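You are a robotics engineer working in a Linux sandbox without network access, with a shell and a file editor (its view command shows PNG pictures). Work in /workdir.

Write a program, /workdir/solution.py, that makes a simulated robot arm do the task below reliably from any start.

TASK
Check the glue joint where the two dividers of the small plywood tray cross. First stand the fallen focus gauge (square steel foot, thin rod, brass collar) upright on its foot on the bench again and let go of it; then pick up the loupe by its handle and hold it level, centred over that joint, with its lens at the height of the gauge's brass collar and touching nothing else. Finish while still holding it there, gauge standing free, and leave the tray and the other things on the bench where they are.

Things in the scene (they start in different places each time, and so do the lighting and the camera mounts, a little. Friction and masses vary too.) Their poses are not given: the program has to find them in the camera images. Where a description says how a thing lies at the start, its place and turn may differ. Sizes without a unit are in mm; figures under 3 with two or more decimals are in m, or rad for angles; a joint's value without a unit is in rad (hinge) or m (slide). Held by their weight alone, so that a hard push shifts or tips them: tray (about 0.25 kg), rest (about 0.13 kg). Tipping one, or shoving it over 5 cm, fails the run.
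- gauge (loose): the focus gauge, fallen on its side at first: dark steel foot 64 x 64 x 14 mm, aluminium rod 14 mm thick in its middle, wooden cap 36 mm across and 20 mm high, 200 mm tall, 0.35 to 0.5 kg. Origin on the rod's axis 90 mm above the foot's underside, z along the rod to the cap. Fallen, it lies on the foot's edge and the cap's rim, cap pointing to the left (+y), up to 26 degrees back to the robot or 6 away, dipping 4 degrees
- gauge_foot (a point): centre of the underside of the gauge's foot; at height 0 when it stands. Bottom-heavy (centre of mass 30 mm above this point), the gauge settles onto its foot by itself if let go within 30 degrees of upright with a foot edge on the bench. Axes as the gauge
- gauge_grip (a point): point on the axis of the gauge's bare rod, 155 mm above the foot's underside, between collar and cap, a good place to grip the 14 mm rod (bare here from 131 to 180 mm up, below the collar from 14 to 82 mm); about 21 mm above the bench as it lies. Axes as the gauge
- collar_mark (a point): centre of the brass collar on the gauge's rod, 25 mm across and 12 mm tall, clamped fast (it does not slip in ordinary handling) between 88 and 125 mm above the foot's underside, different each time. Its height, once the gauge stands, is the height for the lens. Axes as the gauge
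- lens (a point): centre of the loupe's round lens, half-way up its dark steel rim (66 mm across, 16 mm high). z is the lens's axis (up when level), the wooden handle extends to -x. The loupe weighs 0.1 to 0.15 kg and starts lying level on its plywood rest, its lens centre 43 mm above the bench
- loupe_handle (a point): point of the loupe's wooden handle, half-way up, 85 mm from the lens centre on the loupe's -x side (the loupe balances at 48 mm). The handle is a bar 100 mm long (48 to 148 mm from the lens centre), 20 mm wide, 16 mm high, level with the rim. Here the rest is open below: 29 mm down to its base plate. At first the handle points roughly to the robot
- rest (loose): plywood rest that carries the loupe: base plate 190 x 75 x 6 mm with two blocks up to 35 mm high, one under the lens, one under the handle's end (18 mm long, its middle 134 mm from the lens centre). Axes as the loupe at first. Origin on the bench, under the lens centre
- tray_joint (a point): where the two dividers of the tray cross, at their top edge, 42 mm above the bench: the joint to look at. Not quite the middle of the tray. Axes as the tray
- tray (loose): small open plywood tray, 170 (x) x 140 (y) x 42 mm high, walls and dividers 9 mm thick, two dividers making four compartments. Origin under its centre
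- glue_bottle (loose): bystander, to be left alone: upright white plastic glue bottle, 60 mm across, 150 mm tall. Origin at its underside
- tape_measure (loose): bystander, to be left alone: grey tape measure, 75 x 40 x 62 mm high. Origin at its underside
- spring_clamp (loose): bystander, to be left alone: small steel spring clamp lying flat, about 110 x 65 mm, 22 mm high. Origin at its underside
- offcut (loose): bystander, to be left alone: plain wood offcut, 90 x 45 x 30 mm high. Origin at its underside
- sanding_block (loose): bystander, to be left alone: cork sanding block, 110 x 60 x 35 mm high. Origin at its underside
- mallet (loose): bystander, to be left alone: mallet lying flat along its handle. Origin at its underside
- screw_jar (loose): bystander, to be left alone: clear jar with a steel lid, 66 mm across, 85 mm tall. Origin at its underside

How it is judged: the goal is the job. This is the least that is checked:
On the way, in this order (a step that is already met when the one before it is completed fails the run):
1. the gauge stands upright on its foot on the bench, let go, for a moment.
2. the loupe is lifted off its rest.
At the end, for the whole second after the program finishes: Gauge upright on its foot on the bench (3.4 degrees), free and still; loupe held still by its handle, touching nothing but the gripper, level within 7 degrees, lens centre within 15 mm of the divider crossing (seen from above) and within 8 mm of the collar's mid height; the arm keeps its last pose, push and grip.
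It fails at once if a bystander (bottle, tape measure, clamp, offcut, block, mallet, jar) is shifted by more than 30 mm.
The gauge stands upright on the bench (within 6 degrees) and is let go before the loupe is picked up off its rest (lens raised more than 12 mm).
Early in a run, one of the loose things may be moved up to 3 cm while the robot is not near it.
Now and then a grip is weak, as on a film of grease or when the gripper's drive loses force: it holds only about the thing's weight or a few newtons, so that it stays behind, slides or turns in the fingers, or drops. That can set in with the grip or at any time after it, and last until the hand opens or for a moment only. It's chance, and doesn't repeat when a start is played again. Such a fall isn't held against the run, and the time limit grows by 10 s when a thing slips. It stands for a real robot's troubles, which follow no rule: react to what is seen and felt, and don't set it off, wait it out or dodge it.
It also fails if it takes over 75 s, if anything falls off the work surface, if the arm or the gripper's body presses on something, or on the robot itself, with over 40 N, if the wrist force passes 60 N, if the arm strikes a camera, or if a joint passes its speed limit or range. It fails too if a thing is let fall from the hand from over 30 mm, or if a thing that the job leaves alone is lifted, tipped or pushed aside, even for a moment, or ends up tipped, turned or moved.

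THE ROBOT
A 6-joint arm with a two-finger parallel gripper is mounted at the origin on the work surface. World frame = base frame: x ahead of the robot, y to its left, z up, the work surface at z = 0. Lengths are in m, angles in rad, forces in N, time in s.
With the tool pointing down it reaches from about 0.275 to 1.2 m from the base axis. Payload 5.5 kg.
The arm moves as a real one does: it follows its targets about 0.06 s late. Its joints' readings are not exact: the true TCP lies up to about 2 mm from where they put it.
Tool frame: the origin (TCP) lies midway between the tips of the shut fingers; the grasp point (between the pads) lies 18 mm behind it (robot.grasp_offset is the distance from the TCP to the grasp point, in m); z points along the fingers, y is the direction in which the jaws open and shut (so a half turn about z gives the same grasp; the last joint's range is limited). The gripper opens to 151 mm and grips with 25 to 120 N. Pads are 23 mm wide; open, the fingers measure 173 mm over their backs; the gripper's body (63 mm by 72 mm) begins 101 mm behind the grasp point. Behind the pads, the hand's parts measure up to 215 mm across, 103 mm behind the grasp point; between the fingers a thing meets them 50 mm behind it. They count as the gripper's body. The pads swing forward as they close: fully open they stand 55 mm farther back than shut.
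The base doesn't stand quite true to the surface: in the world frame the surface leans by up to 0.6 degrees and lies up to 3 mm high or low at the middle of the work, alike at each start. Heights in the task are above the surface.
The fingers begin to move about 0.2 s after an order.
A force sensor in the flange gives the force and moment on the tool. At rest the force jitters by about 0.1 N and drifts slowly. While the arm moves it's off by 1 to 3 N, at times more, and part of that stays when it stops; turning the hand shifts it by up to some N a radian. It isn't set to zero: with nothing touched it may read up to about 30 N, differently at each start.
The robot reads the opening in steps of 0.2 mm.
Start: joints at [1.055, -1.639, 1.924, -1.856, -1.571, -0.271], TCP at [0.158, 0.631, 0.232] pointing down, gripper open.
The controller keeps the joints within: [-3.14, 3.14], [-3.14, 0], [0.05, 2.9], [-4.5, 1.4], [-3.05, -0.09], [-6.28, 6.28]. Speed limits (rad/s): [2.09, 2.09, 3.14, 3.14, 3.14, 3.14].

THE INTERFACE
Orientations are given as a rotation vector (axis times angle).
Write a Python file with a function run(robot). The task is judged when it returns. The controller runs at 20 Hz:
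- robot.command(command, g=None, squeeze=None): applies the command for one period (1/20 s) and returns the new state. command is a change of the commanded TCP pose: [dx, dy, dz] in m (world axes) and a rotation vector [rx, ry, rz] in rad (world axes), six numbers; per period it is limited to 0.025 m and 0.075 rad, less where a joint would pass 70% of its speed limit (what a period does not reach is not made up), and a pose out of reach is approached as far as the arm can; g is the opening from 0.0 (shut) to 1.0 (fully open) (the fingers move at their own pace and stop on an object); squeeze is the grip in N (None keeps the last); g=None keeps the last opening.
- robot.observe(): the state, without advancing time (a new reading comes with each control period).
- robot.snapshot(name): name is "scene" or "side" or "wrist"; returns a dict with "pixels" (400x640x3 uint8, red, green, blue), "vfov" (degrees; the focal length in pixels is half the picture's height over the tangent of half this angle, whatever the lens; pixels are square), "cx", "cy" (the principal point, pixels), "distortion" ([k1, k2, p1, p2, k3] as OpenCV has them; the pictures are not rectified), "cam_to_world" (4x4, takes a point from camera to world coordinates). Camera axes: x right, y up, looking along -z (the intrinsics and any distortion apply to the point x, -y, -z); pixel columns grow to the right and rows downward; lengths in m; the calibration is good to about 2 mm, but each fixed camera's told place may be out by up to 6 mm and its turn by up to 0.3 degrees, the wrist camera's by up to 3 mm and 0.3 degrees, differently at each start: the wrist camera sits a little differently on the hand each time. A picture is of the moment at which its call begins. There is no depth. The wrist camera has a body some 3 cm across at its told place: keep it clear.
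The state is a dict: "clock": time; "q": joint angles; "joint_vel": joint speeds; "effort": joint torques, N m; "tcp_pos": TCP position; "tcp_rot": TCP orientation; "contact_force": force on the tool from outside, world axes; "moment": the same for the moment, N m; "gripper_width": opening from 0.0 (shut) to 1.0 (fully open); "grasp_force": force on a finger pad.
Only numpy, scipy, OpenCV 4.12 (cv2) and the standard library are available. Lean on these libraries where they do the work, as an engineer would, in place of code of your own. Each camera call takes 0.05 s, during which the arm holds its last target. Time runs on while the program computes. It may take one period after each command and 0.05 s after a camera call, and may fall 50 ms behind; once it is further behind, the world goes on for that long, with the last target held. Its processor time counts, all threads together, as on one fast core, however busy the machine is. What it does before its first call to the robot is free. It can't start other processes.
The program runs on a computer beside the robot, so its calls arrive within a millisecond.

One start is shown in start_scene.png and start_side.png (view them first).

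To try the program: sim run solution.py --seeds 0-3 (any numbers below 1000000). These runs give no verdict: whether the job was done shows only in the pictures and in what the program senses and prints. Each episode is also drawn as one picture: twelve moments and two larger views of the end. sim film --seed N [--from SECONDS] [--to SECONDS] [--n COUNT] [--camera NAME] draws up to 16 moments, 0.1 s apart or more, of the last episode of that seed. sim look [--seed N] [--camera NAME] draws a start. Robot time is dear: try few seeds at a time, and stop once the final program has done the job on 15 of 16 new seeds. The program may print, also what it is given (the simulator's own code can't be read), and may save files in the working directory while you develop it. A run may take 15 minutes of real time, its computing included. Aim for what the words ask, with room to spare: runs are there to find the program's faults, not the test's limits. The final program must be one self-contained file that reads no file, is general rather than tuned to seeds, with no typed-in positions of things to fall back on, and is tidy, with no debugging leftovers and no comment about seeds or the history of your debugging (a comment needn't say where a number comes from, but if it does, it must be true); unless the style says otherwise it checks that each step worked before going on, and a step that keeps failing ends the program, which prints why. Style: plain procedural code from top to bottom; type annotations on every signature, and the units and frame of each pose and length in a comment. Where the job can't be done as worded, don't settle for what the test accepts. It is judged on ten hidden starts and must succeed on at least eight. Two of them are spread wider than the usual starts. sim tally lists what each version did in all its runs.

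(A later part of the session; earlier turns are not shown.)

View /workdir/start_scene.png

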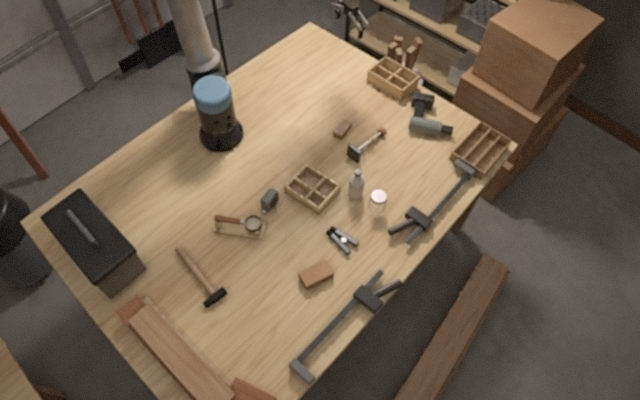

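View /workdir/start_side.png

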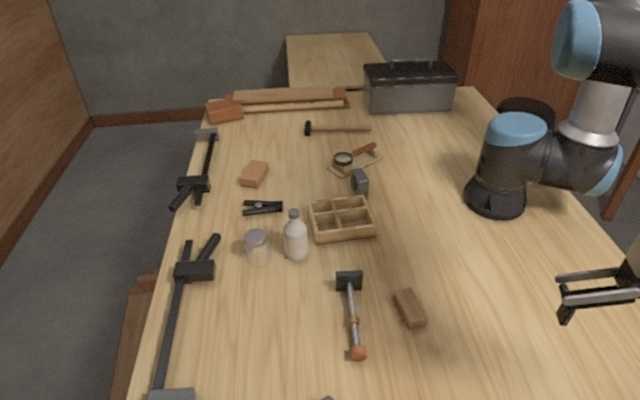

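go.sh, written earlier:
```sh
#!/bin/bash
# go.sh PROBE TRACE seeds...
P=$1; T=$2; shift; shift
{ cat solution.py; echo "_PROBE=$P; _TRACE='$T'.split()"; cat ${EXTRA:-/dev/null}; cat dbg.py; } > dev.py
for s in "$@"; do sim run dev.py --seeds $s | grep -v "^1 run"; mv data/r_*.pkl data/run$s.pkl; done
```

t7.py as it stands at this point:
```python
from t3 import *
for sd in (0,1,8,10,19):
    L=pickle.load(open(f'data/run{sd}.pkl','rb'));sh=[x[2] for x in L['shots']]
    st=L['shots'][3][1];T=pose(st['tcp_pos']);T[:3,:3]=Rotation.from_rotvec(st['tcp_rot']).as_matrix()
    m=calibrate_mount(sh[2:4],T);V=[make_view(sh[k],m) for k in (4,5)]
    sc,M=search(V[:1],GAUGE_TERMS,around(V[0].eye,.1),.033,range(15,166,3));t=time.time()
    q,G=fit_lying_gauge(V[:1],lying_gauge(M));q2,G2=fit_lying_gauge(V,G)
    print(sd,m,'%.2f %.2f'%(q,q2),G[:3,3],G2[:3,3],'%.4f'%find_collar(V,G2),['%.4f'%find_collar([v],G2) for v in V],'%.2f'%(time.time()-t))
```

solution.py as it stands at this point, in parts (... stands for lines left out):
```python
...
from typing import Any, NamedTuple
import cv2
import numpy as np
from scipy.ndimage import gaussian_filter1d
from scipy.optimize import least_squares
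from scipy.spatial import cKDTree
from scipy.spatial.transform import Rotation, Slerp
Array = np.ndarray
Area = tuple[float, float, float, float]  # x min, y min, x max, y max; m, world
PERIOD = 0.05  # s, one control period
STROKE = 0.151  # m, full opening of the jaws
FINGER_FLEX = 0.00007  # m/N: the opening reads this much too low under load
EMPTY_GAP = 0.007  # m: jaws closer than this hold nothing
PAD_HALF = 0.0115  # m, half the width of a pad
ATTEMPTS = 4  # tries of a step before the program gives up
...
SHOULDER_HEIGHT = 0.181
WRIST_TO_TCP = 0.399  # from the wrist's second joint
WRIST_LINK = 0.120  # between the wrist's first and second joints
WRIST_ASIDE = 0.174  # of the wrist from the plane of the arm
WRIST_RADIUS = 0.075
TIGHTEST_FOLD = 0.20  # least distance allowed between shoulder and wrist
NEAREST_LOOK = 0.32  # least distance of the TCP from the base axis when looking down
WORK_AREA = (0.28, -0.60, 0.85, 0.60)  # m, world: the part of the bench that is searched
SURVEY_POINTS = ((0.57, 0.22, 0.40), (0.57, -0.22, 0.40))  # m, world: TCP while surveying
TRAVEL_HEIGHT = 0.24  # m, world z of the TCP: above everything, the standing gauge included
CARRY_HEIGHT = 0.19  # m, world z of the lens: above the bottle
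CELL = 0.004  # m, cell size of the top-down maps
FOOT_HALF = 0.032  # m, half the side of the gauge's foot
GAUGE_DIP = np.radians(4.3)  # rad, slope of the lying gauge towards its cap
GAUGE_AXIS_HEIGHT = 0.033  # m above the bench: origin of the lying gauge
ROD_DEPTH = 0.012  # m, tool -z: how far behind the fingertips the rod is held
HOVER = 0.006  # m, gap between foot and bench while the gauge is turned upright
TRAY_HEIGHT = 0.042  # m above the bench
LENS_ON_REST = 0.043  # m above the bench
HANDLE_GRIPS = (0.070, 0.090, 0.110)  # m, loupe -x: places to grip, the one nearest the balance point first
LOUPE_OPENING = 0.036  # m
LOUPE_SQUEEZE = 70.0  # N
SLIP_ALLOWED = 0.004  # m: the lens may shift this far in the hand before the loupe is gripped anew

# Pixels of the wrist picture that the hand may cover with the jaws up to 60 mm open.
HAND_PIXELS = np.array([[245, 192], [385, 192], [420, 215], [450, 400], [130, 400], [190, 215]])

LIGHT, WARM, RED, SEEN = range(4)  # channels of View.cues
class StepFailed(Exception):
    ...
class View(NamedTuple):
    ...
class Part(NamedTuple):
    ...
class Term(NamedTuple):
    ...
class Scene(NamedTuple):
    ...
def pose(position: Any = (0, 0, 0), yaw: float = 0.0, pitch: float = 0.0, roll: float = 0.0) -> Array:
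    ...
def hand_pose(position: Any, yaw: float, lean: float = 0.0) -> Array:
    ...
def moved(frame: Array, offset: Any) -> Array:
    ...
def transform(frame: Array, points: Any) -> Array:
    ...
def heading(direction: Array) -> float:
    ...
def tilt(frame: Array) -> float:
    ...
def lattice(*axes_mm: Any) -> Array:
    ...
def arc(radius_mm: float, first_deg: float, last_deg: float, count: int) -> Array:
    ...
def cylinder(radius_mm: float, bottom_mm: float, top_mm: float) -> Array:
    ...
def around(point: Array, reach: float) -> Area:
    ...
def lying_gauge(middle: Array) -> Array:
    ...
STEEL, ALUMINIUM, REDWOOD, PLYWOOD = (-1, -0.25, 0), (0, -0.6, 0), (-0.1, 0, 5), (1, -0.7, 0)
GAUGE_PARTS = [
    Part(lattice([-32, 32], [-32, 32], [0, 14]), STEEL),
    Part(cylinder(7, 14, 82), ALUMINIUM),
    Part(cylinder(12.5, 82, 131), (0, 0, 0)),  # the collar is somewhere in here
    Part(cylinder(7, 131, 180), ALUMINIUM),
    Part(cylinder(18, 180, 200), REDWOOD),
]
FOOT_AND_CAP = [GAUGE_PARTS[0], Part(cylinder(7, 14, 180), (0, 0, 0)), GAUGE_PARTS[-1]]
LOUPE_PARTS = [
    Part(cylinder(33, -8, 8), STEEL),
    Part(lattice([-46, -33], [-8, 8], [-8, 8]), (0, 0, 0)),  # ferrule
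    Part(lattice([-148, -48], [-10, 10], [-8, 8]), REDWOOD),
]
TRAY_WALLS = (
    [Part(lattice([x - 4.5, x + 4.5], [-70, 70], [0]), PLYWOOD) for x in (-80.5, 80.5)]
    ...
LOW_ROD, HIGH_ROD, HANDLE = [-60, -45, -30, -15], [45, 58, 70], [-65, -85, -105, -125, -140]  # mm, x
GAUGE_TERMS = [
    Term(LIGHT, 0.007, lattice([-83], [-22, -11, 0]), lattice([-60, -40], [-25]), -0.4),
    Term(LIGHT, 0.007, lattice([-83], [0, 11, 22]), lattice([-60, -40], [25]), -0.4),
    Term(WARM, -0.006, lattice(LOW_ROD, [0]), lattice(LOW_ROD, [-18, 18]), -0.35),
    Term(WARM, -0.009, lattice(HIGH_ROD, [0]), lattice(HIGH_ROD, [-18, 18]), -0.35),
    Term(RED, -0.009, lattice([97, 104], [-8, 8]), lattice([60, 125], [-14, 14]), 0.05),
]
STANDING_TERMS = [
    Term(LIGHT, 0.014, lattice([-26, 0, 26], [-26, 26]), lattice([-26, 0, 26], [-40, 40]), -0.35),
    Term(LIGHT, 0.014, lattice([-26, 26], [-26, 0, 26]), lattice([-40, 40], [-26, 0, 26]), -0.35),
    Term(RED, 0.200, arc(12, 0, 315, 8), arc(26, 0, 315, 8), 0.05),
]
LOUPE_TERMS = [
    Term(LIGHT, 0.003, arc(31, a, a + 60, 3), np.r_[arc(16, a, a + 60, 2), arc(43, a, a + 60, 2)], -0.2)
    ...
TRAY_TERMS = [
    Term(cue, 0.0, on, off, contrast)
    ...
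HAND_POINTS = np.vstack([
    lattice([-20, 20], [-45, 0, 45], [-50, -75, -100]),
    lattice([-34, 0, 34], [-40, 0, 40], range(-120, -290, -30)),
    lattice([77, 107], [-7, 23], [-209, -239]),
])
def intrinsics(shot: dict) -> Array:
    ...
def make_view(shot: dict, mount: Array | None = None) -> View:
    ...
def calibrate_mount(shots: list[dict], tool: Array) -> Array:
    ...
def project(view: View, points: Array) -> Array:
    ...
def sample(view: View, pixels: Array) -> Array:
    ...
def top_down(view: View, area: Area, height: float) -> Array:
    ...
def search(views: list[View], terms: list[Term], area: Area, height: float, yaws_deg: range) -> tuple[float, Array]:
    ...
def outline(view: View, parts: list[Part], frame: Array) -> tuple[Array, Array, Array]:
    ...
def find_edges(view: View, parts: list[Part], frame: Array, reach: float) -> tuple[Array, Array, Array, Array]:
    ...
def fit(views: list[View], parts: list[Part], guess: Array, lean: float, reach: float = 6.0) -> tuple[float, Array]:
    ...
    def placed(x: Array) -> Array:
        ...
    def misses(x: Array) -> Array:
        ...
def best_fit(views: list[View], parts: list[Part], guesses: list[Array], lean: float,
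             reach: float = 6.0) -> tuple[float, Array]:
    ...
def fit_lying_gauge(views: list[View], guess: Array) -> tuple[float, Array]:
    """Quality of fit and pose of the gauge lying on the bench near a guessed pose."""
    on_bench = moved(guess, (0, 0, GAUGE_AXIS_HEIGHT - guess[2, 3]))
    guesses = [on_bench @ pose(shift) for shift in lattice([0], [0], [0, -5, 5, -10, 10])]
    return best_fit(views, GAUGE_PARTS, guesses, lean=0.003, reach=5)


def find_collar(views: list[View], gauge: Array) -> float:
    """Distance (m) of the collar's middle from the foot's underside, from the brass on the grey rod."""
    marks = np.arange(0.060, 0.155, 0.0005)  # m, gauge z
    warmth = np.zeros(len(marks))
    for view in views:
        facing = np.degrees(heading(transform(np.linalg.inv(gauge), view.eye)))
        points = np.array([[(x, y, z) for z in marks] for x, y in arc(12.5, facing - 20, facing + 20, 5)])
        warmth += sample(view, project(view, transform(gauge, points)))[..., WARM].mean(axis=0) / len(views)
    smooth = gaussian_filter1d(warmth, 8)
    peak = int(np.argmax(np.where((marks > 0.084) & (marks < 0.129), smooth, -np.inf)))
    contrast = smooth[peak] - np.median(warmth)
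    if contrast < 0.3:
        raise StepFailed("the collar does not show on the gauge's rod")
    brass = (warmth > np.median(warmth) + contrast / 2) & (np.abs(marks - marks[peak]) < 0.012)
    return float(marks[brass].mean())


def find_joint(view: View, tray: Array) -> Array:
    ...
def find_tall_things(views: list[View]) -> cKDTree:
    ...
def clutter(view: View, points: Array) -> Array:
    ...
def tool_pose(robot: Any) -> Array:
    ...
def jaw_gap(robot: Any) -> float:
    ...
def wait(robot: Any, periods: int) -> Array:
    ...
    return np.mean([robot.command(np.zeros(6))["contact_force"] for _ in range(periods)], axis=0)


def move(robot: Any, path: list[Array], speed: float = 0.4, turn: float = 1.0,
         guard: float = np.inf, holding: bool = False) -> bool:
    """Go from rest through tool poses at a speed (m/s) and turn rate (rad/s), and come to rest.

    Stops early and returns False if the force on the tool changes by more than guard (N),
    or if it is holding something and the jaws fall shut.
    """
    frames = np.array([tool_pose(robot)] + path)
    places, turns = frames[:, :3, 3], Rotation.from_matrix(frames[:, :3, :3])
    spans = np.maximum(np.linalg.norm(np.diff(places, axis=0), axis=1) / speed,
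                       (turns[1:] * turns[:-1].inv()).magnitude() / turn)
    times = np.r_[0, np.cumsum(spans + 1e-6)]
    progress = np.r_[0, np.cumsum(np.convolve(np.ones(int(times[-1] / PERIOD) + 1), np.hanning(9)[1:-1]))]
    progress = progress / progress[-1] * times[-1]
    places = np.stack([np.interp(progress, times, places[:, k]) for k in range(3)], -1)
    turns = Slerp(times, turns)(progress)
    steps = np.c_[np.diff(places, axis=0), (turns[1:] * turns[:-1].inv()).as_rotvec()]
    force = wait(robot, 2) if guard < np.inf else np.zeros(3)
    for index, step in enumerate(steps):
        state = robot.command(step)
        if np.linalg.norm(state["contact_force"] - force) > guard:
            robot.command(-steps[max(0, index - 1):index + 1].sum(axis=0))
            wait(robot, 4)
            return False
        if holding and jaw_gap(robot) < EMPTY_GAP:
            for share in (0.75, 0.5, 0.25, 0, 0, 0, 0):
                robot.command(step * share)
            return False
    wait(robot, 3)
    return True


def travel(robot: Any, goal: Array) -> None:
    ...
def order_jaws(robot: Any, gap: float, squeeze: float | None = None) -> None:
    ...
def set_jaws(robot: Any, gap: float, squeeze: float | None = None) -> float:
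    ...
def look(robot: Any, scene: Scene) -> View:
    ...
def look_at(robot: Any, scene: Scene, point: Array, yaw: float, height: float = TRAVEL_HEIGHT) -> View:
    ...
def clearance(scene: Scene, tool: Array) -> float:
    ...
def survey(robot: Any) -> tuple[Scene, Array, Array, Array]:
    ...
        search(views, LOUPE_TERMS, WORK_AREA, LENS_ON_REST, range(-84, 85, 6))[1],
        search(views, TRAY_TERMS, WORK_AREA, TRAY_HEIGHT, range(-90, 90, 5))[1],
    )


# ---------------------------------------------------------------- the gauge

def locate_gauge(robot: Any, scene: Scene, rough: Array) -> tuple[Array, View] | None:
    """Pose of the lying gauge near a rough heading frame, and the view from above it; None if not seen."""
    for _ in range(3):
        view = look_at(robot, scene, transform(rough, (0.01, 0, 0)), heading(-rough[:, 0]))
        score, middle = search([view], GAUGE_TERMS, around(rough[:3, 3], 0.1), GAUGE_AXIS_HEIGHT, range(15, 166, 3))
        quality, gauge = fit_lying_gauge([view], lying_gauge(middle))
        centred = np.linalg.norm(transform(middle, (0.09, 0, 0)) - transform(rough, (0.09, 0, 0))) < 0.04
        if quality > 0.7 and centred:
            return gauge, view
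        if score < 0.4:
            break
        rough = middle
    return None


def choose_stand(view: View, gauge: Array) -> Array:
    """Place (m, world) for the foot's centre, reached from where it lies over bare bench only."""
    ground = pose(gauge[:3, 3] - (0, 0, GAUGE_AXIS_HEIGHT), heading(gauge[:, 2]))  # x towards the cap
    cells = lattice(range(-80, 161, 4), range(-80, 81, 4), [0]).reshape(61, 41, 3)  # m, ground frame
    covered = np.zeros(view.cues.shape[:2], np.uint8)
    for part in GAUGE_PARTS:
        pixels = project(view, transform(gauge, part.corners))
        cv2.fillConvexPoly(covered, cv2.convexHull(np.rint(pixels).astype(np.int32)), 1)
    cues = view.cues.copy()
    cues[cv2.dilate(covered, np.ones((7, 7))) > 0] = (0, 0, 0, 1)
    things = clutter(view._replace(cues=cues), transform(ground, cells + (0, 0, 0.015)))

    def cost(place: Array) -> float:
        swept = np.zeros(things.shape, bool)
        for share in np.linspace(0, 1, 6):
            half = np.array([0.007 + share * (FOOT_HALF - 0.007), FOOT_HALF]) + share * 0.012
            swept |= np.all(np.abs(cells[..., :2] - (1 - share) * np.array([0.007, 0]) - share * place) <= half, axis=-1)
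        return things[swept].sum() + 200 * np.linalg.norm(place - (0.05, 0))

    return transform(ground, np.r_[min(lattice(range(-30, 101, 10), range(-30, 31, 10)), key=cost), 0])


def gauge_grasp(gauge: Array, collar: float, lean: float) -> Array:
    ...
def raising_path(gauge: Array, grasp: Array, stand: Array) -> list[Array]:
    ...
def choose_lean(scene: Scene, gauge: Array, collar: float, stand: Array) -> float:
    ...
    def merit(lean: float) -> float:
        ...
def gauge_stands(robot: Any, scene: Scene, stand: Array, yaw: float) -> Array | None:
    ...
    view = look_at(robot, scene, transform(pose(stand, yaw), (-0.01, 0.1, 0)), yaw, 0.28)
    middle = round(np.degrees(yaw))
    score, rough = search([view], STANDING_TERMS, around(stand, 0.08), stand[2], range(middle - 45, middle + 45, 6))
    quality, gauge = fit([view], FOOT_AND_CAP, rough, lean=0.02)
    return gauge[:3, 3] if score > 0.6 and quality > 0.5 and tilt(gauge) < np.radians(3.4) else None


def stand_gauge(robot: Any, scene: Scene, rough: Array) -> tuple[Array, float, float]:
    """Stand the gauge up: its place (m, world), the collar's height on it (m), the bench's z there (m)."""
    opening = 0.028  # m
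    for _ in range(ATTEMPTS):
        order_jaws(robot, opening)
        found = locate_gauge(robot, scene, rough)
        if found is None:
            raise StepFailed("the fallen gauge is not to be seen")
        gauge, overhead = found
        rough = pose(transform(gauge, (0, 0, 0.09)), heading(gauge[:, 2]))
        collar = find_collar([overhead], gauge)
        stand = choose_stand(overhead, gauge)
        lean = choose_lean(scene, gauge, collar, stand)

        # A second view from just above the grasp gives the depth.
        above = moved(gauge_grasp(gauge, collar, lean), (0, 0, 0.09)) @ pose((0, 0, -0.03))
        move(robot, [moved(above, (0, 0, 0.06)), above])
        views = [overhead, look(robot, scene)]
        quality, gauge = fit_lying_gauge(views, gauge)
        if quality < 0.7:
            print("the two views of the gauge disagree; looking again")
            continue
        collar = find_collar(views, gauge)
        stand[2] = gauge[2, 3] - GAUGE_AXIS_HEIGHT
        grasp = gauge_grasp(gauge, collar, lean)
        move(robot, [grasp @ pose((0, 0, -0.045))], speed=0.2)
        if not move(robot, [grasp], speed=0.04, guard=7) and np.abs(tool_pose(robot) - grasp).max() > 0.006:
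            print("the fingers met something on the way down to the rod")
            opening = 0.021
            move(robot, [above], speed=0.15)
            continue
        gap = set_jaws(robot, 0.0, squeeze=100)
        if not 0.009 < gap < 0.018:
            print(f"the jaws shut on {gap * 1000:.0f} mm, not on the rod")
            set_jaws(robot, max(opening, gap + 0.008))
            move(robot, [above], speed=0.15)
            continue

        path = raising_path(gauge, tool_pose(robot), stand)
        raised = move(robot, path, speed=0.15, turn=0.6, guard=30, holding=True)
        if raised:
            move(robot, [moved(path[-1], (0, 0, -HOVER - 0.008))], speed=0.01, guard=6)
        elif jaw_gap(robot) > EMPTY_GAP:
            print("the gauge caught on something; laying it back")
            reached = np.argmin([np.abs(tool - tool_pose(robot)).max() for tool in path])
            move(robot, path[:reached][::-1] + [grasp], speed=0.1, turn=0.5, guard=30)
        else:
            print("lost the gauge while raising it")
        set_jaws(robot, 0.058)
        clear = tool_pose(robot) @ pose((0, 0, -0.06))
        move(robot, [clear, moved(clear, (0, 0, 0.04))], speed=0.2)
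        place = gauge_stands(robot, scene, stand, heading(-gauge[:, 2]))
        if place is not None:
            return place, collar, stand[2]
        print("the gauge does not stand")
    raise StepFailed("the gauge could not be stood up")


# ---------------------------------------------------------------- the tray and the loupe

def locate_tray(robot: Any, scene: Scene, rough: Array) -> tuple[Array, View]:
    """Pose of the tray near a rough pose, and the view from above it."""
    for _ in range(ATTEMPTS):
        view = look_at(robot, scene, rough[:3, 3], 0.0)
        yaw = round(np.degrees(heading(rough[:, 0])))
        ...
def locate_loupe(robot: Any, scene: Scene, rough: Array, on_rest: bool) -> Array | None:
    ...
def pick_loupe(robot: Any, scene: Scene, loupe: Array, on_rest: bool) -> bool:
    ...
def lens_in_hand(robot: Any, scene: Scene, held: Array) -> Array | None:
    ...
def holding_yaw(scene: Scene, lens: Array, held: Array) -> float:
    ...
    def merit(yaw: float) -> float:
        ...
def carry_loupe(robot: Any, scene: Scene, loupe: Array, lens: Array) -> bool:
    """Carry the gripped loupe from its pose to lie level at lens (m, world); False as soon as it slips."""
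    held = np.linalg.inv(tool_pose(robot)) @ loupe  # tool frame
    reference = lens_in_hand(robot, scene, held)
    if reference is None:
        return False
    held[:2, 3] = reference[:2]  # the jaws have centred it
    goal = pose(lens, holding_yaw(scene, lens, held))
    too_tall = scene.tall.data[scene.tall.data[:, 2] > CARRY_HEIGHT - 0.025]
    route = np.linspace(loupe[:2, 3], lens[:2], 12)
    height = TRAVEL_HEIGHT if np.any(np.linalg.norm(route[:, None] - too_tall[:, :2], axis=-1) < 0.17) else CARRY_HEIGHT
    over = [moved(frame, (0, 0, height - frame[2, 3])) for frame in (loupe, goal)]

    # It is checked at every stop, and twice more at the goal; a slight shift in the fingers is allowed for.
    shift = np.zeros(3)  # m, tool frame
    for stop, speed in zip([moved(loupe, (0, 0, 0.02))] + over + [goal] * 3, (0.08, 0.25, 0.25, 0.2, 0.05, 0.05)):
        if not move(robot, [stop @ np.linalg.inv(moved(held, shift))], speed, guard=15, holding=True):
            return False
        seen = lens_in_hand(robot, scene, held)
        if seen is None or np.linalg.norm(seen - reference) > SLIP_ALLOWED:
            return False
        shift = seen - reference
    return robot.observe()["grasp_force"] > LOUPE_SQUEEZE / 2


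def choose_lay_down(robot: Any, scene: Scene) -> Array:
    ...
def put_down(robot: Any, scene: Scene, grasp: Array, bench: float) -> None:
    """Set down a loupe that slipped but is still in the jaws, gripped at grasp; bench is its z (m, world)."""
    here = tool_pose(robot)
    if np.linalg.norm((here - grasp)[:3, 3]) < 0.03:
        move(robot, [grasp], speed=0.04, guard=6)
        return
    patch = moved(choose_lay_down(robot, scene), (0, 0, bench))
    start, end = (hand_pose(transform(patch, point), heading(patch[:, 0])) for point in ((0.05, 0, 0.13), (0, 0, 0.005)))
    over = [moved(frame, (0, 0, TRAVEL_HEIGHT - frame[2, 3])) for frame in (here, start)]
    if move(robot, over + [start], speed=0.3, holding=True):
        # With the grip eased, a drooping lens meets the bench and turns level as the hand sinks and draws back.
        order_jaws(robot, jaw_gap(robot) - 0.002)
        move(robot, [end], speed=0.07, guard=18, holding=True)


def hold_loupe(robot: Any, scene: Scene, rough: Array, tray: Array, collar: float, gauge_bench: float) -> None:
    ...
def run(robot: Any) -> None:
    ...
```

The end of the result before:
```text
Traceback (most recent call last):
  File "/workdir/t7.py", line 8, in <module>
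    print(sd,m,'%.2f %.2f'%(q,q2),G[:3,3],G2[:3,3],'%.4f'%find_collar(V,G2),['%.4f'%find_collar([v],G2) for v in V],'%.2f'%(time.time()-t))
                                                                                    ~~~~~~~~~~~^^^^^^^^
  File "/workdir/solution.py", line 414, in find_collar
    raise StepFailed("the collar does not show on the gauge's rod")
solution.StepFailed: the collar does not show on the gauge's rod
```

```bash
cd /workdir; python3 - <<'E'
s=open('solution.py').read()
def rep(a,b):
    global s
    assert s.count(a)==1,(s.count(a),a); s=s.replace(a,b)
rep("def find_collar(views: list[View],","def find_collar(view: View,")
rep('''    warmth = np.zeros(len(marks))
    for view in views:
        facing = np.degrees(heading(transform(np.linalg.inv(gauge), view.eye)))
        points = np.array([[(x, y, z) for z in marks] for x, y in arc(12.5, facing - 20, facing + 20, 5)])
        warmth += sample(view, project(view, transform(gauge, points)))[..., WARM].mean(axis=0) / len(views)
''','''    facing = np.degrees(heading(transform(np.linalg.inv(gauge), view.eye)))
    points = np.array([[(x, y, z) for z in marks] for x, y in arc(12.5, facing - 20, facing + 20, 5)])
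    warmth = sample(view, project(view, transform(gauge, points)))[..., WARM].mean(axis=0)
''')
rep("find_collar([overhead], gauge)","find_collar(overhead, gauge)")
rep("find_collar(views, gauge)","find_collar(overhead, gauge)")
rep('''        views = [overhead, look(robot, scene)]
        quality, gauge = fit_lying_gauge(views, gauge)''','''        quality, gauge = fit_lying_gauge([overhead, look(robot, scene)], gauge)''')
open('solution.py','w').write(s)
E
sed -i "s/'%.4f'%find_collar(V,G2),\['%.4f'%find_collar(\[v\],G2) for v in V\]/'%.4f %.4f'%(find_collar(V[0],G),find_collar(V[0],G2))/" t7.py; python3 t7.py
cat > inj.py <<'E'

# ======== fault injection (test only): WHAT in gauge/loupe, after DELAY s of holding, jaws forced to GAP
import os as _os
class _Inj:
    def __init__(s,r,which,delay,gap): s.r=r;s.n=0;s.which=which;s.delay=delay;s.gap=gap;s.t=None;s.on=False;s.done=False
    def observe(s): return s.r.observe()
    def snapshot(s,n): return s.r.snapshot(n)
    def command(s,c,g=None,squeeze=None):
        if g==0 and squeeze==s.which and s.t is None: s.t=s.r.observe()['clock']
        if s.on and g is not None:
            if g*151>25: s.on=False
            else: g=None
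        if s.t is not None and not s.done and s.r.observe()['clock']>s.t+s.delay:
            s.done=s.on=True;g=s.gap/151;s.k=0;print('  INJECT at %.1f'%s.r.observe()['clock'])
        if s.on and s.gap>22:
            s.k+=1
            if s.k==9: g=0;s.on=False
        return s.r.command(c,g=g,squeeze=squeeze)
_run0=run
def run(robot):
    for f in _FAULTS: robot=_Inj(robot,*f)
    _run0(robot)
E
(echo "_FAULTS=[(100,2.0,30),(70,3.8,30)]"; cat inj.py) > x.py; EXTRA=x.py ./go.sh 0 "best_fit choose_lean set_jaws move gauge_stands" 3 | cut -c1-130
```

```text
0 [-0.0001 -0.0029  0.    ] 0.97 0.98 [0.6519 0.2818 0.0306] [0.6513 0.2816 0.0295] 0.1190 0.1193 0.58
1 [ 0.0028 -0.0023  0.    ] 0.97 0.92 [0.5941 0.0995 0.0288] [0.5935 0.0992 0.0321] 0.0918 0.0925 0.57
8 [ 0.0014 -0.002   0.    ] 0.97 0.93 [ 0.6254 -0.364   0.0415] [ 0.6259 -0.3603  0.0321] 0.1005 0.0973 0.59
10 [ 0.0026 -0.0023  0.    ] 0.95 0.97 [ 0.5418 -0.341   0.0399] [ 0.5414 -0.3395  0.0296] 0.1188 0.1180 0.57
19 [ 0.0025 -0.0014  0.    ] 1.00 0.92 [ 0.5365 -0.2656  0.0414] [ 0.5346 -0.2628  0.031 ] 0.1065 0.1035 0.58
seed 3: ran (77.2 s, 4.15 s of it while the program computed)
  peaks (forces smoothed over 0.04 s; joint_speed as a share of its limit): {'wrist_N': 56.03, 'joint_speed': 0.52}
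  printed:
      6.9 best_fit -> 0.9758 p[0.505  0.2739 0.0413] x[0.   0.07 1.  ] z[ 0.041  0.996 -0.075]
      7.0 choose_lean -> 0.5236
      8.3 best_fit -> 0.9593 p[0.5056 0.2779 0.0301] x[0.   0.07 1.  ] z[ 0.036  0.997 -0.075]
      11.4 set_jaws -> 0.0130
      12.1 move -> False
    lost the gauge while raising it
      12.8 set_jaws -> 0.0580
      INJECT at 12.9
      15.1 gauge_stands -> None
    the gauge does not stand
      16.0 best_fit -> 0.9078 p[0.506  0.2781 0.0307] x[-0.02  0.07  1.  ] z[-0.259  0.963 -0.075]
      17.0 best_fit -> 0.9161 p[0.5062 0.2789 0.0306] x[-0.02  0.07  1.  ] z[-0.259  0.963 -0.075]
      17.1 choose_lean -> 0.5236
      18.5 best_fit -> 0.9087 p[0.5067 0.2781 0.0289] x[-0.02  0.07  1.  ] z[-0.26   0.963 -0.075]
      21.5 set_jaws -> 0.0131
      26.0 move -> False
      26.7 set_jaws -> 0.0580
      29.4 gauge_stands -> [ 0.4867  0.3125 -0.0028]
    the gauge stands; its collar is 99 mm up
      31.5 best_fit -> 0.8743 p[ 0.6832 -0.0069  0.0399] x[ 0.95 -0.32  0.  ] z[-0.  0.  1.]
      32.8 best_fit -> 1.0000 p[ 0.5373 -0.2309  0.0389] x[ 0.98 -0.19  0.  ] z[-0.  0.  1.]
      34.5 best_fit -> 0.9963 p[ 0.5373 -0.2308  0.0418] x[ 0.98 -0.19 -0.  ] z[ 0. -0.  1.]
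      38.5 set_jaws -> 0.0211
      INJECT at 41.8
    the loupe slipped
      43.2 move -> False
      43.8 set_jaws -> 0.0360
      45.4 best_fit -> 0.8290 p[ 0.6831 -0.0068  0.0403] x[ 0.95 -0.32  0.  ] z[0. 0. 1.]
      46.6 best_fit -> 1.0000 p[ 0.6911 -0.0032  0.0455] x[ 1.   -0.02  0.03] z[-0.038 -0.272  0.961]
      48.5 best_fit -> 0.9891 p[ 0.691  -0.0037  0.0468] x[ 1.   -0.02 -0.01] z[ 0.01  -0.082  0.997]
      52.5 set_jaws -> 0.0197
      53.0 move -> False
    the loupe slipped
      54.1 set_jaws -> 0.0360
      56.0 best_fit -> 0.8163 p[ 0.6831 -0.0068  0.04  ] x[ 0.95 -0.32  0.  ] z[-0.  0.  1.]
      57.1 best_fit -> 1.0000 p[ 0.6919 -0.0042  0.0471] x[ 1.   -0.01  0.05] z[-0.048 -0.218  0.975]
      59.0 best_fit -> 0.9818 p[ 0.6916 -0.0043  0.0476] x[ 1.   -0.01 -0.  ] z[-0.    -0.086  0.996]
      62.9 set_jaws -> 0.0197
      63.5 move -> False
    the loupe slipped
      64.6 set_jaws -> 0.0360
      66.4 best_fit -> 0.8134 p[ 0.6831 -0.0068  0.0402] x[ 0.95 -0.32  0.  ] z[-0.  0.  1.]
      67.6 best_fit -> 1.0000 p[ 0.6928 -0.0047  0.0467] x[ 1.   -0.    0.06] z[-0.055 -0.222  0.974]
      69.6 best_fit -> 0.9819 p[ 0.693  -0.0049  0.0444] x[ 1.   -0.   -0.05] z[ 0.052 -0.059  0.997]
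      73.5 set_jaws -> 0.0195
      74.1 move -> False
    the loupe slipped
      75.2 set_jaws -> 0.0360
    giving up: the loupe could not be held over the joint
    end t=75.9
seed 3 drawn, picture: /workdir/pics/film_33_3.png
```

```bash
cd /workdir; cat > st.py <<'E'
import sys,pickle,numpy as np
np.set_printoptions(precision=4,suppress=True,linewidth=200)
L=pickle.load(open(f'data/run{sys.argv[1]}.pkl','rb'));k=int(sys.argv[2]);r=list(map(float,sys.argv[3:]))
for s in L['states'][::k]:
    if any(a<s['clock']<b for a,b in zip(r[::2],r[1::2])): print('%.2f %.1f %.1f'%(s['clock'],s['gripper_width']*151,s['grasp_force']),s['tcp_pos'],s['contact_force'].round(1))
E
python3 st.py 3 1 10.9 12.2 41.7 43.3 51.7 53.1; sim film --seed 3 --from 41.5 --to 53.5 --n 12 --camera wrist
```

```text
10.93 28.0 0.0 [0.5107 0.4189 0.0088] [ 4.4 -2.2  0.9]
10.97 28.0 0.0 [0.5107 0.4189 0.0088] [ 4.7 -2.5  0.8]
11.03 28.0 0.0 [0.5108 0.4189 0.0088] [ 4.6 -2.2  0.9]
11.07 28.0 0.0 [0.5107 0.4189 0.0088] [ 4.7 -2.3  0.7]
11.12 21.7 0.0 [0.5107 0.4189 0.0088] [ 4.7 -2.1  0.9]
11.18 13.7 1.9 [0.5107 0.4189 0.0088] [ 8.  -2.   2.7]
11.22 7.4 77.0 [0.511  0.4192 0.0092] [-0.5  1.7 20. ]
11.28 6.2 96.0 [0.5113 0.4193 0.0095] [ 4.  -0.8 10.2]
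11.32 6.2 96.1 [0.5114 0.4193 0.0096] [ 4.  -0.8 10. ]
11.38 6.2 96.0 [0.5114 0.4193 0.0095] [ 3.9 -0.5 10.6]
11.43 6.2 96.0 [0.5114 0.4193 0.0096] [ 3.9 -0.7 10.4]
11.47 6.2 96.0 [0.5114 0.4193 0.0096] [ 4.  -0.4 10.6]
11.53 6.2 96.0 [0.5114 0.4193 0.0096] [ 4.5 -0.4  9.7]
11.57 6.2 95.5 [0.5113 0.4193 0.0097] [5.  0.7 5.7]
11.62 6.2 93.4 [0.5111 0.4192 0.0101] [5.3 0.6 1.7]
11.68 6.2 87.0 [0.5107 0.419  0.0113] [ 4.8 -1.4 -0.5]
11.72 6.0 76.9 [0.5105 0.4187 0.0138] [ 4.8 -1.  -1.8]
11.78 6.0 70.4 [0.5104 0.4185 0.0175] [ 4.4 -3.  -1.4]
11.82 4.2 68.5 [0.5103 0.4186 0.022 ] [-4. -3. 48.]
11.88 0.2 4.3 [0.512  0.4202 0.0272] [  6.  -11.2  23.9]
11.93 0.2 37.1 [0.5142 0.4199 0.0251] [21.3  8.6 69.1]
11.97 0.0 1.4 [0.5144 0.42   0.0224] [16.7 -8.8  5.3]
12.03 0.0 0.0 [0.5116 0.4192 0.0196] [ 3.2 -2.9 -1.3]
12.07 0.0 0.0 [0.5107 0.4187 0.0186] [ 4.4 -3.1  0. ]
12.12 0.0 0.0 [0.5106 0.4185 0.0184] [ 4.4 -2.4  0.6]
12.18 -0.0 0.0 [0.5106 0.4185 0.0184] [ 5.  -2.1  1.1]
41.73 16.1 70.9 [ 0.5989 -0.0535  0.1771] [ 6.1 -3.6 -2.7]
41.78 16.1 70.9 [ 0.6062 -0.0441  0.1771] [ 8.1 -1.5 -1.3]
41.83 16.1 70.9 [ 0.6128 -0.0359  0.1772] [ 6.9 -2.2 -1.4]
41.88 16.1 70.9 [ 0.6178 -0.0295  0.1772] [ 7.2 -1.6 -0.6]
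41.93 16.1 70.9 [ 0.621  -0.0254  0.1772] [ 7.7 -0.8  0. ]
41.98 16.1 70.9 [ 0.6225 -0.0234  0.1771] [ 7.4 -1.1 -0.9]
42.03 16.1 70.9 [ 0.623  -0.0228  0.1771] [ 6.8 -1.2 -1.2]
42.08 22.3 0.0 [ 0.623  -0.0228  0.1771] [ 6.3 -2.6 -0.3]
42.13 29.2 0.0 [ 0.6231 -0.0229  0.1772] [ 6.9 -2.3  0.4]
42.42 30.0 0.0 [ 0.6231 -0.0229  0.1773] [ 6.6 -2.3 -0.2]
42.47 30.0 0.0 [ 0.6229 -0.023   0.1778] [ 6.  -2.7 -1.9]
42.52 30.0 0.0 [ 0.6228 -0.0229  0.1799] [ 6.4 -3.2 -2.1]
42.57 30.0 0.0 [ 0.6226 -0.0228  0.1848] [ 6.  -1.9 -2.5]
42.62 30.0 0.0 [ 0.6224 -0.0228  0.1933] [ 4.6 -1.7 -2.2]
42.67 30.0 0.0 [ 0.6225 -0.0228  0.2051] [ 6.  -2.1  0.7]
42.72 23.5 0.0 [ 0.6227 -0.0228  0.2191] [ 5.8 -3.8 -0.4]
42.77 15.7 0.0 [ 0.6232 -0.0244  0.233 ] [7.5 5.2 7.6]
42.82 7.6 0.0 [ 0.6241 -0.0331  0.2404] [8.5 1.2 5.2]
42.87 0.8 0.0 [ 0.6239 -0.0467  0.2416] [ 6.1 -0.3 -0.1]
42.92 0.0 0.0 [ 0.6235 -0.061   0.2409] [ 7.4 -2.9  0.7]
42.97 0.0 0.0 [ 0.6231 -0.0728  0.2404] [ 7.2 -4.4  0. ]
43.02 0.0 0.0 [ 0.6229 -0.0809  0.2401] [ 5.4 -5.4  0.7]
43.07 0.0 0.0 [ 0.6228 -0.0853  0.24  ] [ 5.6 -5.  -0.3]
43.12 0.0 0.0 [ 0.6228 -0.0863  0.24  ] [ 6.7 -2.2  0.6]
43.17 0.0 0.0 [ 0.6228 -0.0862  0.24  ] [ 6.9 -1.3  0.9]
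43.22 -0.0 0.0 [ 0.6228 -0.0861  0.24  ] [ 6.6 -1.6  1.1]
43.27 0.0 0.0 [ 0.6228 -0.0859  0.24  ] [ 6.6 -1.5  1.2]
51.75 36.0 0.0 [ 0.621  -0.0023  0.0442] [ 6.6 -1.8  0.5]
51.80 36.0 0.0 [ 0.621  -0.0023  0.0438] [ 6.9 -1.7  0.1]
51.85 36.0 0.0 [ 0.621  -0.0023  0.0437] [ 6.5 -1.8  0.1]
51.90 36.0 0.0 [ 0.621  -0.0023  0.0437] [ 6.2 -1.6  0.3]
51.95 36.0 0.0 [ 0.621  -0.0023  0.0437] [ 6.6 -1.6  0.3]
52.00 36.0 0.0 [ 0.621  -0.0023  0.0437] [ 6.6 -1.5  0.5]
52.05 36.0 0.0 [ 0.6211 -0.0023  0.0438] [ 6.7 -1.8  0.5]
52.10 36.0 0.0 [ 0.6211 -0.0023  0.0438] [ 6.6 -1.6  0.9]
52.15 36.0 0.0 [ 0.6211 -0.0023  0.0438] [ 6.1 -1.8  0.1]
52.20 29.6 0.0 [ 0.6211 -0.0024  0.0438] [ 6.4 -1.7  0.6]
52.25 21.7 1.5 [ 0.6211 -0.0023  0.0438] [ 6.  -0.2  2.6]
52.30 15.3 67.1 [ 0.6216 -0.0025  0.0444] [-0.5  0.3 28.9]
52.35 14.7 71.6 [ 0.622  -0.0026  0.0447] [ 5.2 -1.4 12.7]
52.40 14.7 71.6 [ 0.622  -0.0027  0.0447] [ 4.8 -1.7 13.2]
52.45 14.7 71.6 [ 0.622  -0.0026  0.0447] [ 4.8 -1.4 12.9]
52.55 14.7 71.6 [ 0.622  -0.0026  0.0447] [ 4.9 -0.8 13.1]
52.60 14.7 71.6 [ 0.622  -0.0026  0.0447] [ 5.  -1.3 13.3]
52.65 14.7 71.6 [ 0.622  -0.0026  0.0447] [ 5.1 -1.3 12.5]
52.70 14.7 71.6 [ 0.622  -0.0026  0.0448] [ 7.5 -2.1  8. ]
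52.75 14.5 72.0 [ 0.6217 -0.0026  0.045 ] [ 7.3 -2.1  0.8]
52.80 14.5 72.1 [ 0.6211 -0.0023  0.0457] [ 6.7 -1.5 -2.2]
52.85 14.5 72.1 [ 0.6211 -0.0023  0.0468] [ 6.7 -1.2  2.2]
52.90 14.5 72.1 [ 0.6214 -0.0024  0.0456] [ 7.4 -1.9 -0.7]
52.95 14.5 74.1 [ 0.6213 -0.0025  0.0448] [ 2.4 -0.9 12.9]
53.00 14.5 73.6 [ 0.6214 -0.0025  0.0449] [ 4.  -1.3  9.4]
53.05 14.5 73.5 [ 0.6214 -0.0024  0.0448] [ 3.9 -1.3  9. ]
picture: /workdir/pics/part_1_3.png
```

```bash
cd /workdir; python3 - <<'E'
s=open('solution.py').read()
def rep(a,b):
    global s
    assert s.count(a)==1,(s.count(a),a); s=s.replace(a,b)
rep('''    Stops early and returns False if the force on the tool changes by more than guard (N),
    or if it is holding something and the jaws fall shut.''','''    Stops early and returns False if a force of more than guard (N) comes up against the motion,
    or if it is holding something and the jaws fall shut.''')
rep('''        state = robot.command(step)
        if np.linalg.norm(state["contact_force"] - force) > guard:
''','''        push = robot.command(step)["contact_force"] - force
        if np.linalg.norm(push) > guard and push @ step[:3] < 0:
''')
rep("LOUPE_SQUEEZE = 70.0","LOUPE_SQUEEZE = 40.0")
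rep("guard=15, holding=True","guard=20, holding=True")
rep("HOVER = ","GAUGE_SQUEEZE = 45.0  # N: a harder grip shoots a slippery rod out against the bench\nHOVER = ")
rep("(0, 0, 0.005)))","(0, 0, 0.004)))")
a=s.index('def stand_gauge(');b=s.index('# ---------------------------------------------------------------- the tray and the loupe')
s=s[:a]+'''def grip_rod(robot: Any, grasp: Array) -> bool:
    """Come down to the grasp (tool pose) and close the jaws; False if they are not on the rod."""
    move(robot, [grasp @ pose((0, 0, -0.045))], speed=0.2)
    move(robot, [grasp], speed=0.04, guard=7)
    if np.abs(tool_pose(robot) - grasp).max() > 0.006:
        return False
    return 0.010 < set_jaws(robot, 0.0, GAUGE_SQUEEZE) < 0.018


def raise_gauge(robot: Any, gauge: Array, stand: Array) -> bool:
    """Turn the gripped gauge upright and lower it until it meets the bench at stand (m, world); False if it fell."""
    grasp = tool_pose(robot)
    path = raising_path(gauge, grasp, stand)
    if move(robot, path, speed=0.15, turn=0.6, guard=30, holding=True):
        move(robot, [moved(path[-1], (0, 0, -HOVER - 0.008))], speed=0.01, guard=6)
        return True
    if jaw_gap(robot) > EMPTY_GAP:  # it has caught on something: lay it back
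        reached = np.argmin([np.abs(tool - tool_pose(robot)).max() for tool in path])
        move(robot, path[:reached][::-1] + [grasp], speed=0.05, turn=0.4, guard=20)
    return False


def stand_gauge(robot: Any, scene: Scene, rough: Array) -> tuple[Array, float, float]:
    """Stand the gauge up: its place (m, world), the collar's height on it (m), the bench's z there (m, world)."""
    opening = 0.028  # m: little, because other things may lie close beside the rod
    for _ in range(ATTEMPTS):
        order_jaws(robot, opening)
        gauge, overhead = locate_gauge(robot, scene, rough)
        rough = pose(transform(gauge, (0, 0, 0.09)), heading(gauge[:, 2]))
        collar = find_collar(overhead, gauge)
        stand = choose_stand(overhead, gauge)
        lean = choose_lean(scene, gauge, collar, stand)

        # A second view, from just above the grasp, gives the depth.
        above = moved(gauge_grasp(gauge, collar, lean), (0, 0, 0.09)) @ pose((0, 0, -0.03))
        move(robot, [moved(above, (0, 0, 0.06)), above])
        quality, gauge = fit_lying_gauge([overhead, look(robot, scene)], gauge)
        stand[2] = gauge[2, 3] - GAUGE_AXIS_HEIGHT
        if quality < 0.7:
            print("the two views of the gauge disagree")
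            continue
        collar = find_collar(overhead, gauge)

        if not grip_rod(robot, gauge_grasp(gauge, collar, lean)):
            print("the jaws are not on the rod")
            opening = 0.022
        elif not raise_gauge(robot, gauge, stand):
            print("lost the gauge while raising it")
        high = tool_pose(robot)[2, 3] > 0.1  # from here the gauge can settle on its foot
        set_jaws(robot, 0.058 if high else max(opening, jaw_gap(robot) + 0.005))
        clear = tool_pose(robot) @ pose((0, 0, -0.06))
        move(robot, [clear, moved(clear, (0, 0, 0.04))], speed=0.2)
        if high:
            place = gauge_stands(robot, scene, stand, heading(-gauge[:, 2]))
            if place is not None:
                return place, collar, stand[2]
            print("the gauge does not stand")
    raise StepFailed("the gauge could not be stood up")


'''+s[b:]
a=s.index('def locate_gauge(');b=s.index('def choose_stand(')
s=s[:a]+'''def locate_gauge(robot: Any, scene: Scene, rough: Array) -> tuple[Array, View]:
    """Pose of the lying gauge near a rough heading frame, and the view from above it."""
    for _ in range(ATTEMPTS):
        view = look_at(robot, scene, transform(rough, (0.01, 0, 0)), heading(-rough[:, 0]))
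        middle = search([view], GAUGE_TERMS, around(rough[:3, 3], 0.12), GAUGE_AXIS_HEIGHT, range(15, 166, 3))[1]
        quality, gauge = fit_lying_gauge([view], lying_gauge(middle))
        if quality > 0.7 and np.linalg.norm(transform(np.linalg.inv(rough) @ middle, (0.09, 0, 0))[0] - 0.09) < 0.03:
            return gauge, view
        if quality < 0.5:  # not in this view: look wider
            view = look_at(robot, scene, rough[:3, 3], heading(-rough[:, 0]), 0.45)
            middle = search([view], GAUGE_TERMS, around(rough[:3, 3], 0.25), GAUGE_AXIS_HEIGHT, range(15, 166, 4))[1]
        rough = middle
    raise StepFailed("the fallen gauge is not to be seen")


'''+s[b:]
rep("np.linalg.norm(transform(np.linalg.inv(rough) @ middle, (0.09, 0, 0))[0] - 0.09) < 0.03","abs(transform(np.linalg.inv(rough), middle[:3, 3])[0]) < 0.03")
open('solution.py','w').write(s)
E
(echo "_FAULTS=[(45,2.0,30),(40,3.0,30)]"; cat inj.py) > x.py; EXTRA=x.py ./go.sh 0 "best_fit choose_lean set_jaws move gauge_stands" 3 | cut -c1-130
(echo "_FAULTS=[(45,1.0,13.75),(40,2.0,20.15)]"; cat inj.py) > x.py; EXTRA=x.py ./go.sh 0 "best_fit choose_lean set_jaws move gauge_stands" 12 | cut -c1-130
```

```text
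seed 3: ran (49.29 s, 2.54 s of it while the program computed)
  peaks (forces smoothed over 0.04 s; joint_speed as a share of its limit): {'wrist_N': 45.35, 'joint_speed': 0.52}
  printed:
      6.7 best_fit -> 0.9597 p[0.5054 0.274  0.0413] x[0.   0.07 1.  ] z[ 0.038  0.996 -0.075]
      6.8 choose_lean -> 0.5236
      8.1 best_fit -> 0.9545 p[0.5056 0.2777 0.0298] x[0.   0.07 1.  ] z[ 0.035  0.997 -0.075]
      11.1 set_jaws -> 0.0135
      INJECT at 12.8
      14.4 move -> False
      16.3 move -> False
    lost the gauge while raising it
      17.0 set_jaws -> 0.0580
      19.1 gauge_stands -> [ 0.5033  0.3339 -0.0055]
    the gauge stands; its collar is 98 mm up
      21.4 best_fit -> 0.8567 p[ 0.6831 -0.0069  0.04  ] x[ 0.95 -0.32  0.  ] z[0. 0. 1.]
      22.8 best_fit -> 1.0000 p[ 0.5373 -0.2309  0.0394] x[ 0.98 -0.19  0.  ] z[-0.  0.  1.]
      24.5 best_fit -> 1.0000 p[ 0.5374 -0.2308  0.0405] x[ 0.98 -0.19 -0.  ] z[0. 0. 1.]
      28.4 set_jaws -> 0.0208
      INJECT at 31.0
      32.1 move -> False
    the loupe slipped
      32.7 set_jaws -> 0.0360
      34.3 best_fit -> 0.8688 p[ 0.6832 -0.0067  0.04  ] x[ 0.95 -0.32  0.  ] z[-0.  0.  1.]
      35.8 best_fit -> 0.9231 p[ 0.59   -0.149   0.0092] x[ 0.95 -0.17 -0.27] z[0.274 0.026 0.961]
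      38.0 best_fit -> 0.9482 p[ 0.59   -0.1502  0.0062] x[ 0.99 -0.13  0.01] z[-0.009 -0.012  1.   ]
      42.0 set_jaws -> 0.0200
    holding the loupe over the joint
    end t=47.9
seed 3 drawn, picture: /workdir/pics/film_34_3.png
seed 12: ran (55.33 s, 2.78 s of it while the program computed)
  peaks (forces smoothed over 0.04 s; joint_speed as a share of its limit): {'wrist_N': 11.33, 'joint_speed': 0.54}
  printed:
      6.7 best_fit -> 0.9839 p[0.5308 0.229  0.0418] x[-0.04  0.06  1.  ] z[-0.559  0.826 -0.075]
      6.7 choose_lean -> 0.5236
      8.0 best_fit -> 0.9420 p[0.5292 0.2326 0.0289] x[-0.04  0.06  1.  ] z[-0.557  0.827 -0.075]
      11.1 set_jaws -> 0.0136
      INJECT at 11.7
      16.9 set_jaws -> 0.0580
      19.7 gauge_stands -> [ 0.4907  0.2901 -0.0072]
    the gauge stands; its collar is 115 mm up
      21.3 best_fit -> 0.9538 p[0.543  0.1051 0.0405] x[ 1.   -0.02  0.  ] z[-0. -0.  1.]
      22.8 best_fit -> 1.0000 p[ 0.5892 -0.2821  0.039 ] x[ 0.72 -0.69 -0.  ] z[ 0. -0.  1.]
      24.6 best_fit -> 0.9890 p[ 0.5893 -0.2821  0.0421] x[ 0.72 -0.69 -0.  ] z[0. 0. 1.]
      28.6 set_jaws -> 0.0208
      INJECT at 30.1
    the loupe slipped
      35.6 set_jaws -> 0.0360
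      38.2 best_fit -> 0.9424 p[0.543  0.1052 0.0403] x[ 1.   -0.01  0.  ] z[-0. -0.  1.]
      40.0 best_fit -> 0.3981 p[ 0.3968 -0.026   0.0068] x[-0.65 -0.76  0.06] z[-0.269  0.301  0.915]
      41.3 best_fit -> 1.0000 p[ 0.5924 -0.2759  0.0418] x[ 0.75 -0.66  0.03] z[-0.023  0.026  0.999]
      43.8 best_fit -> 0.9927 p[ 0.5919 -0.2767  0.0419] x[ 0.76 -0.66  0.01] z[0.017 0.031 0.999]
      47.6 set_jaws -> 0.0199
    holding the loupe over the joint
    end t=54.0
seed 12 drawn, picture: /workdir/pics/film_35_12.png
```

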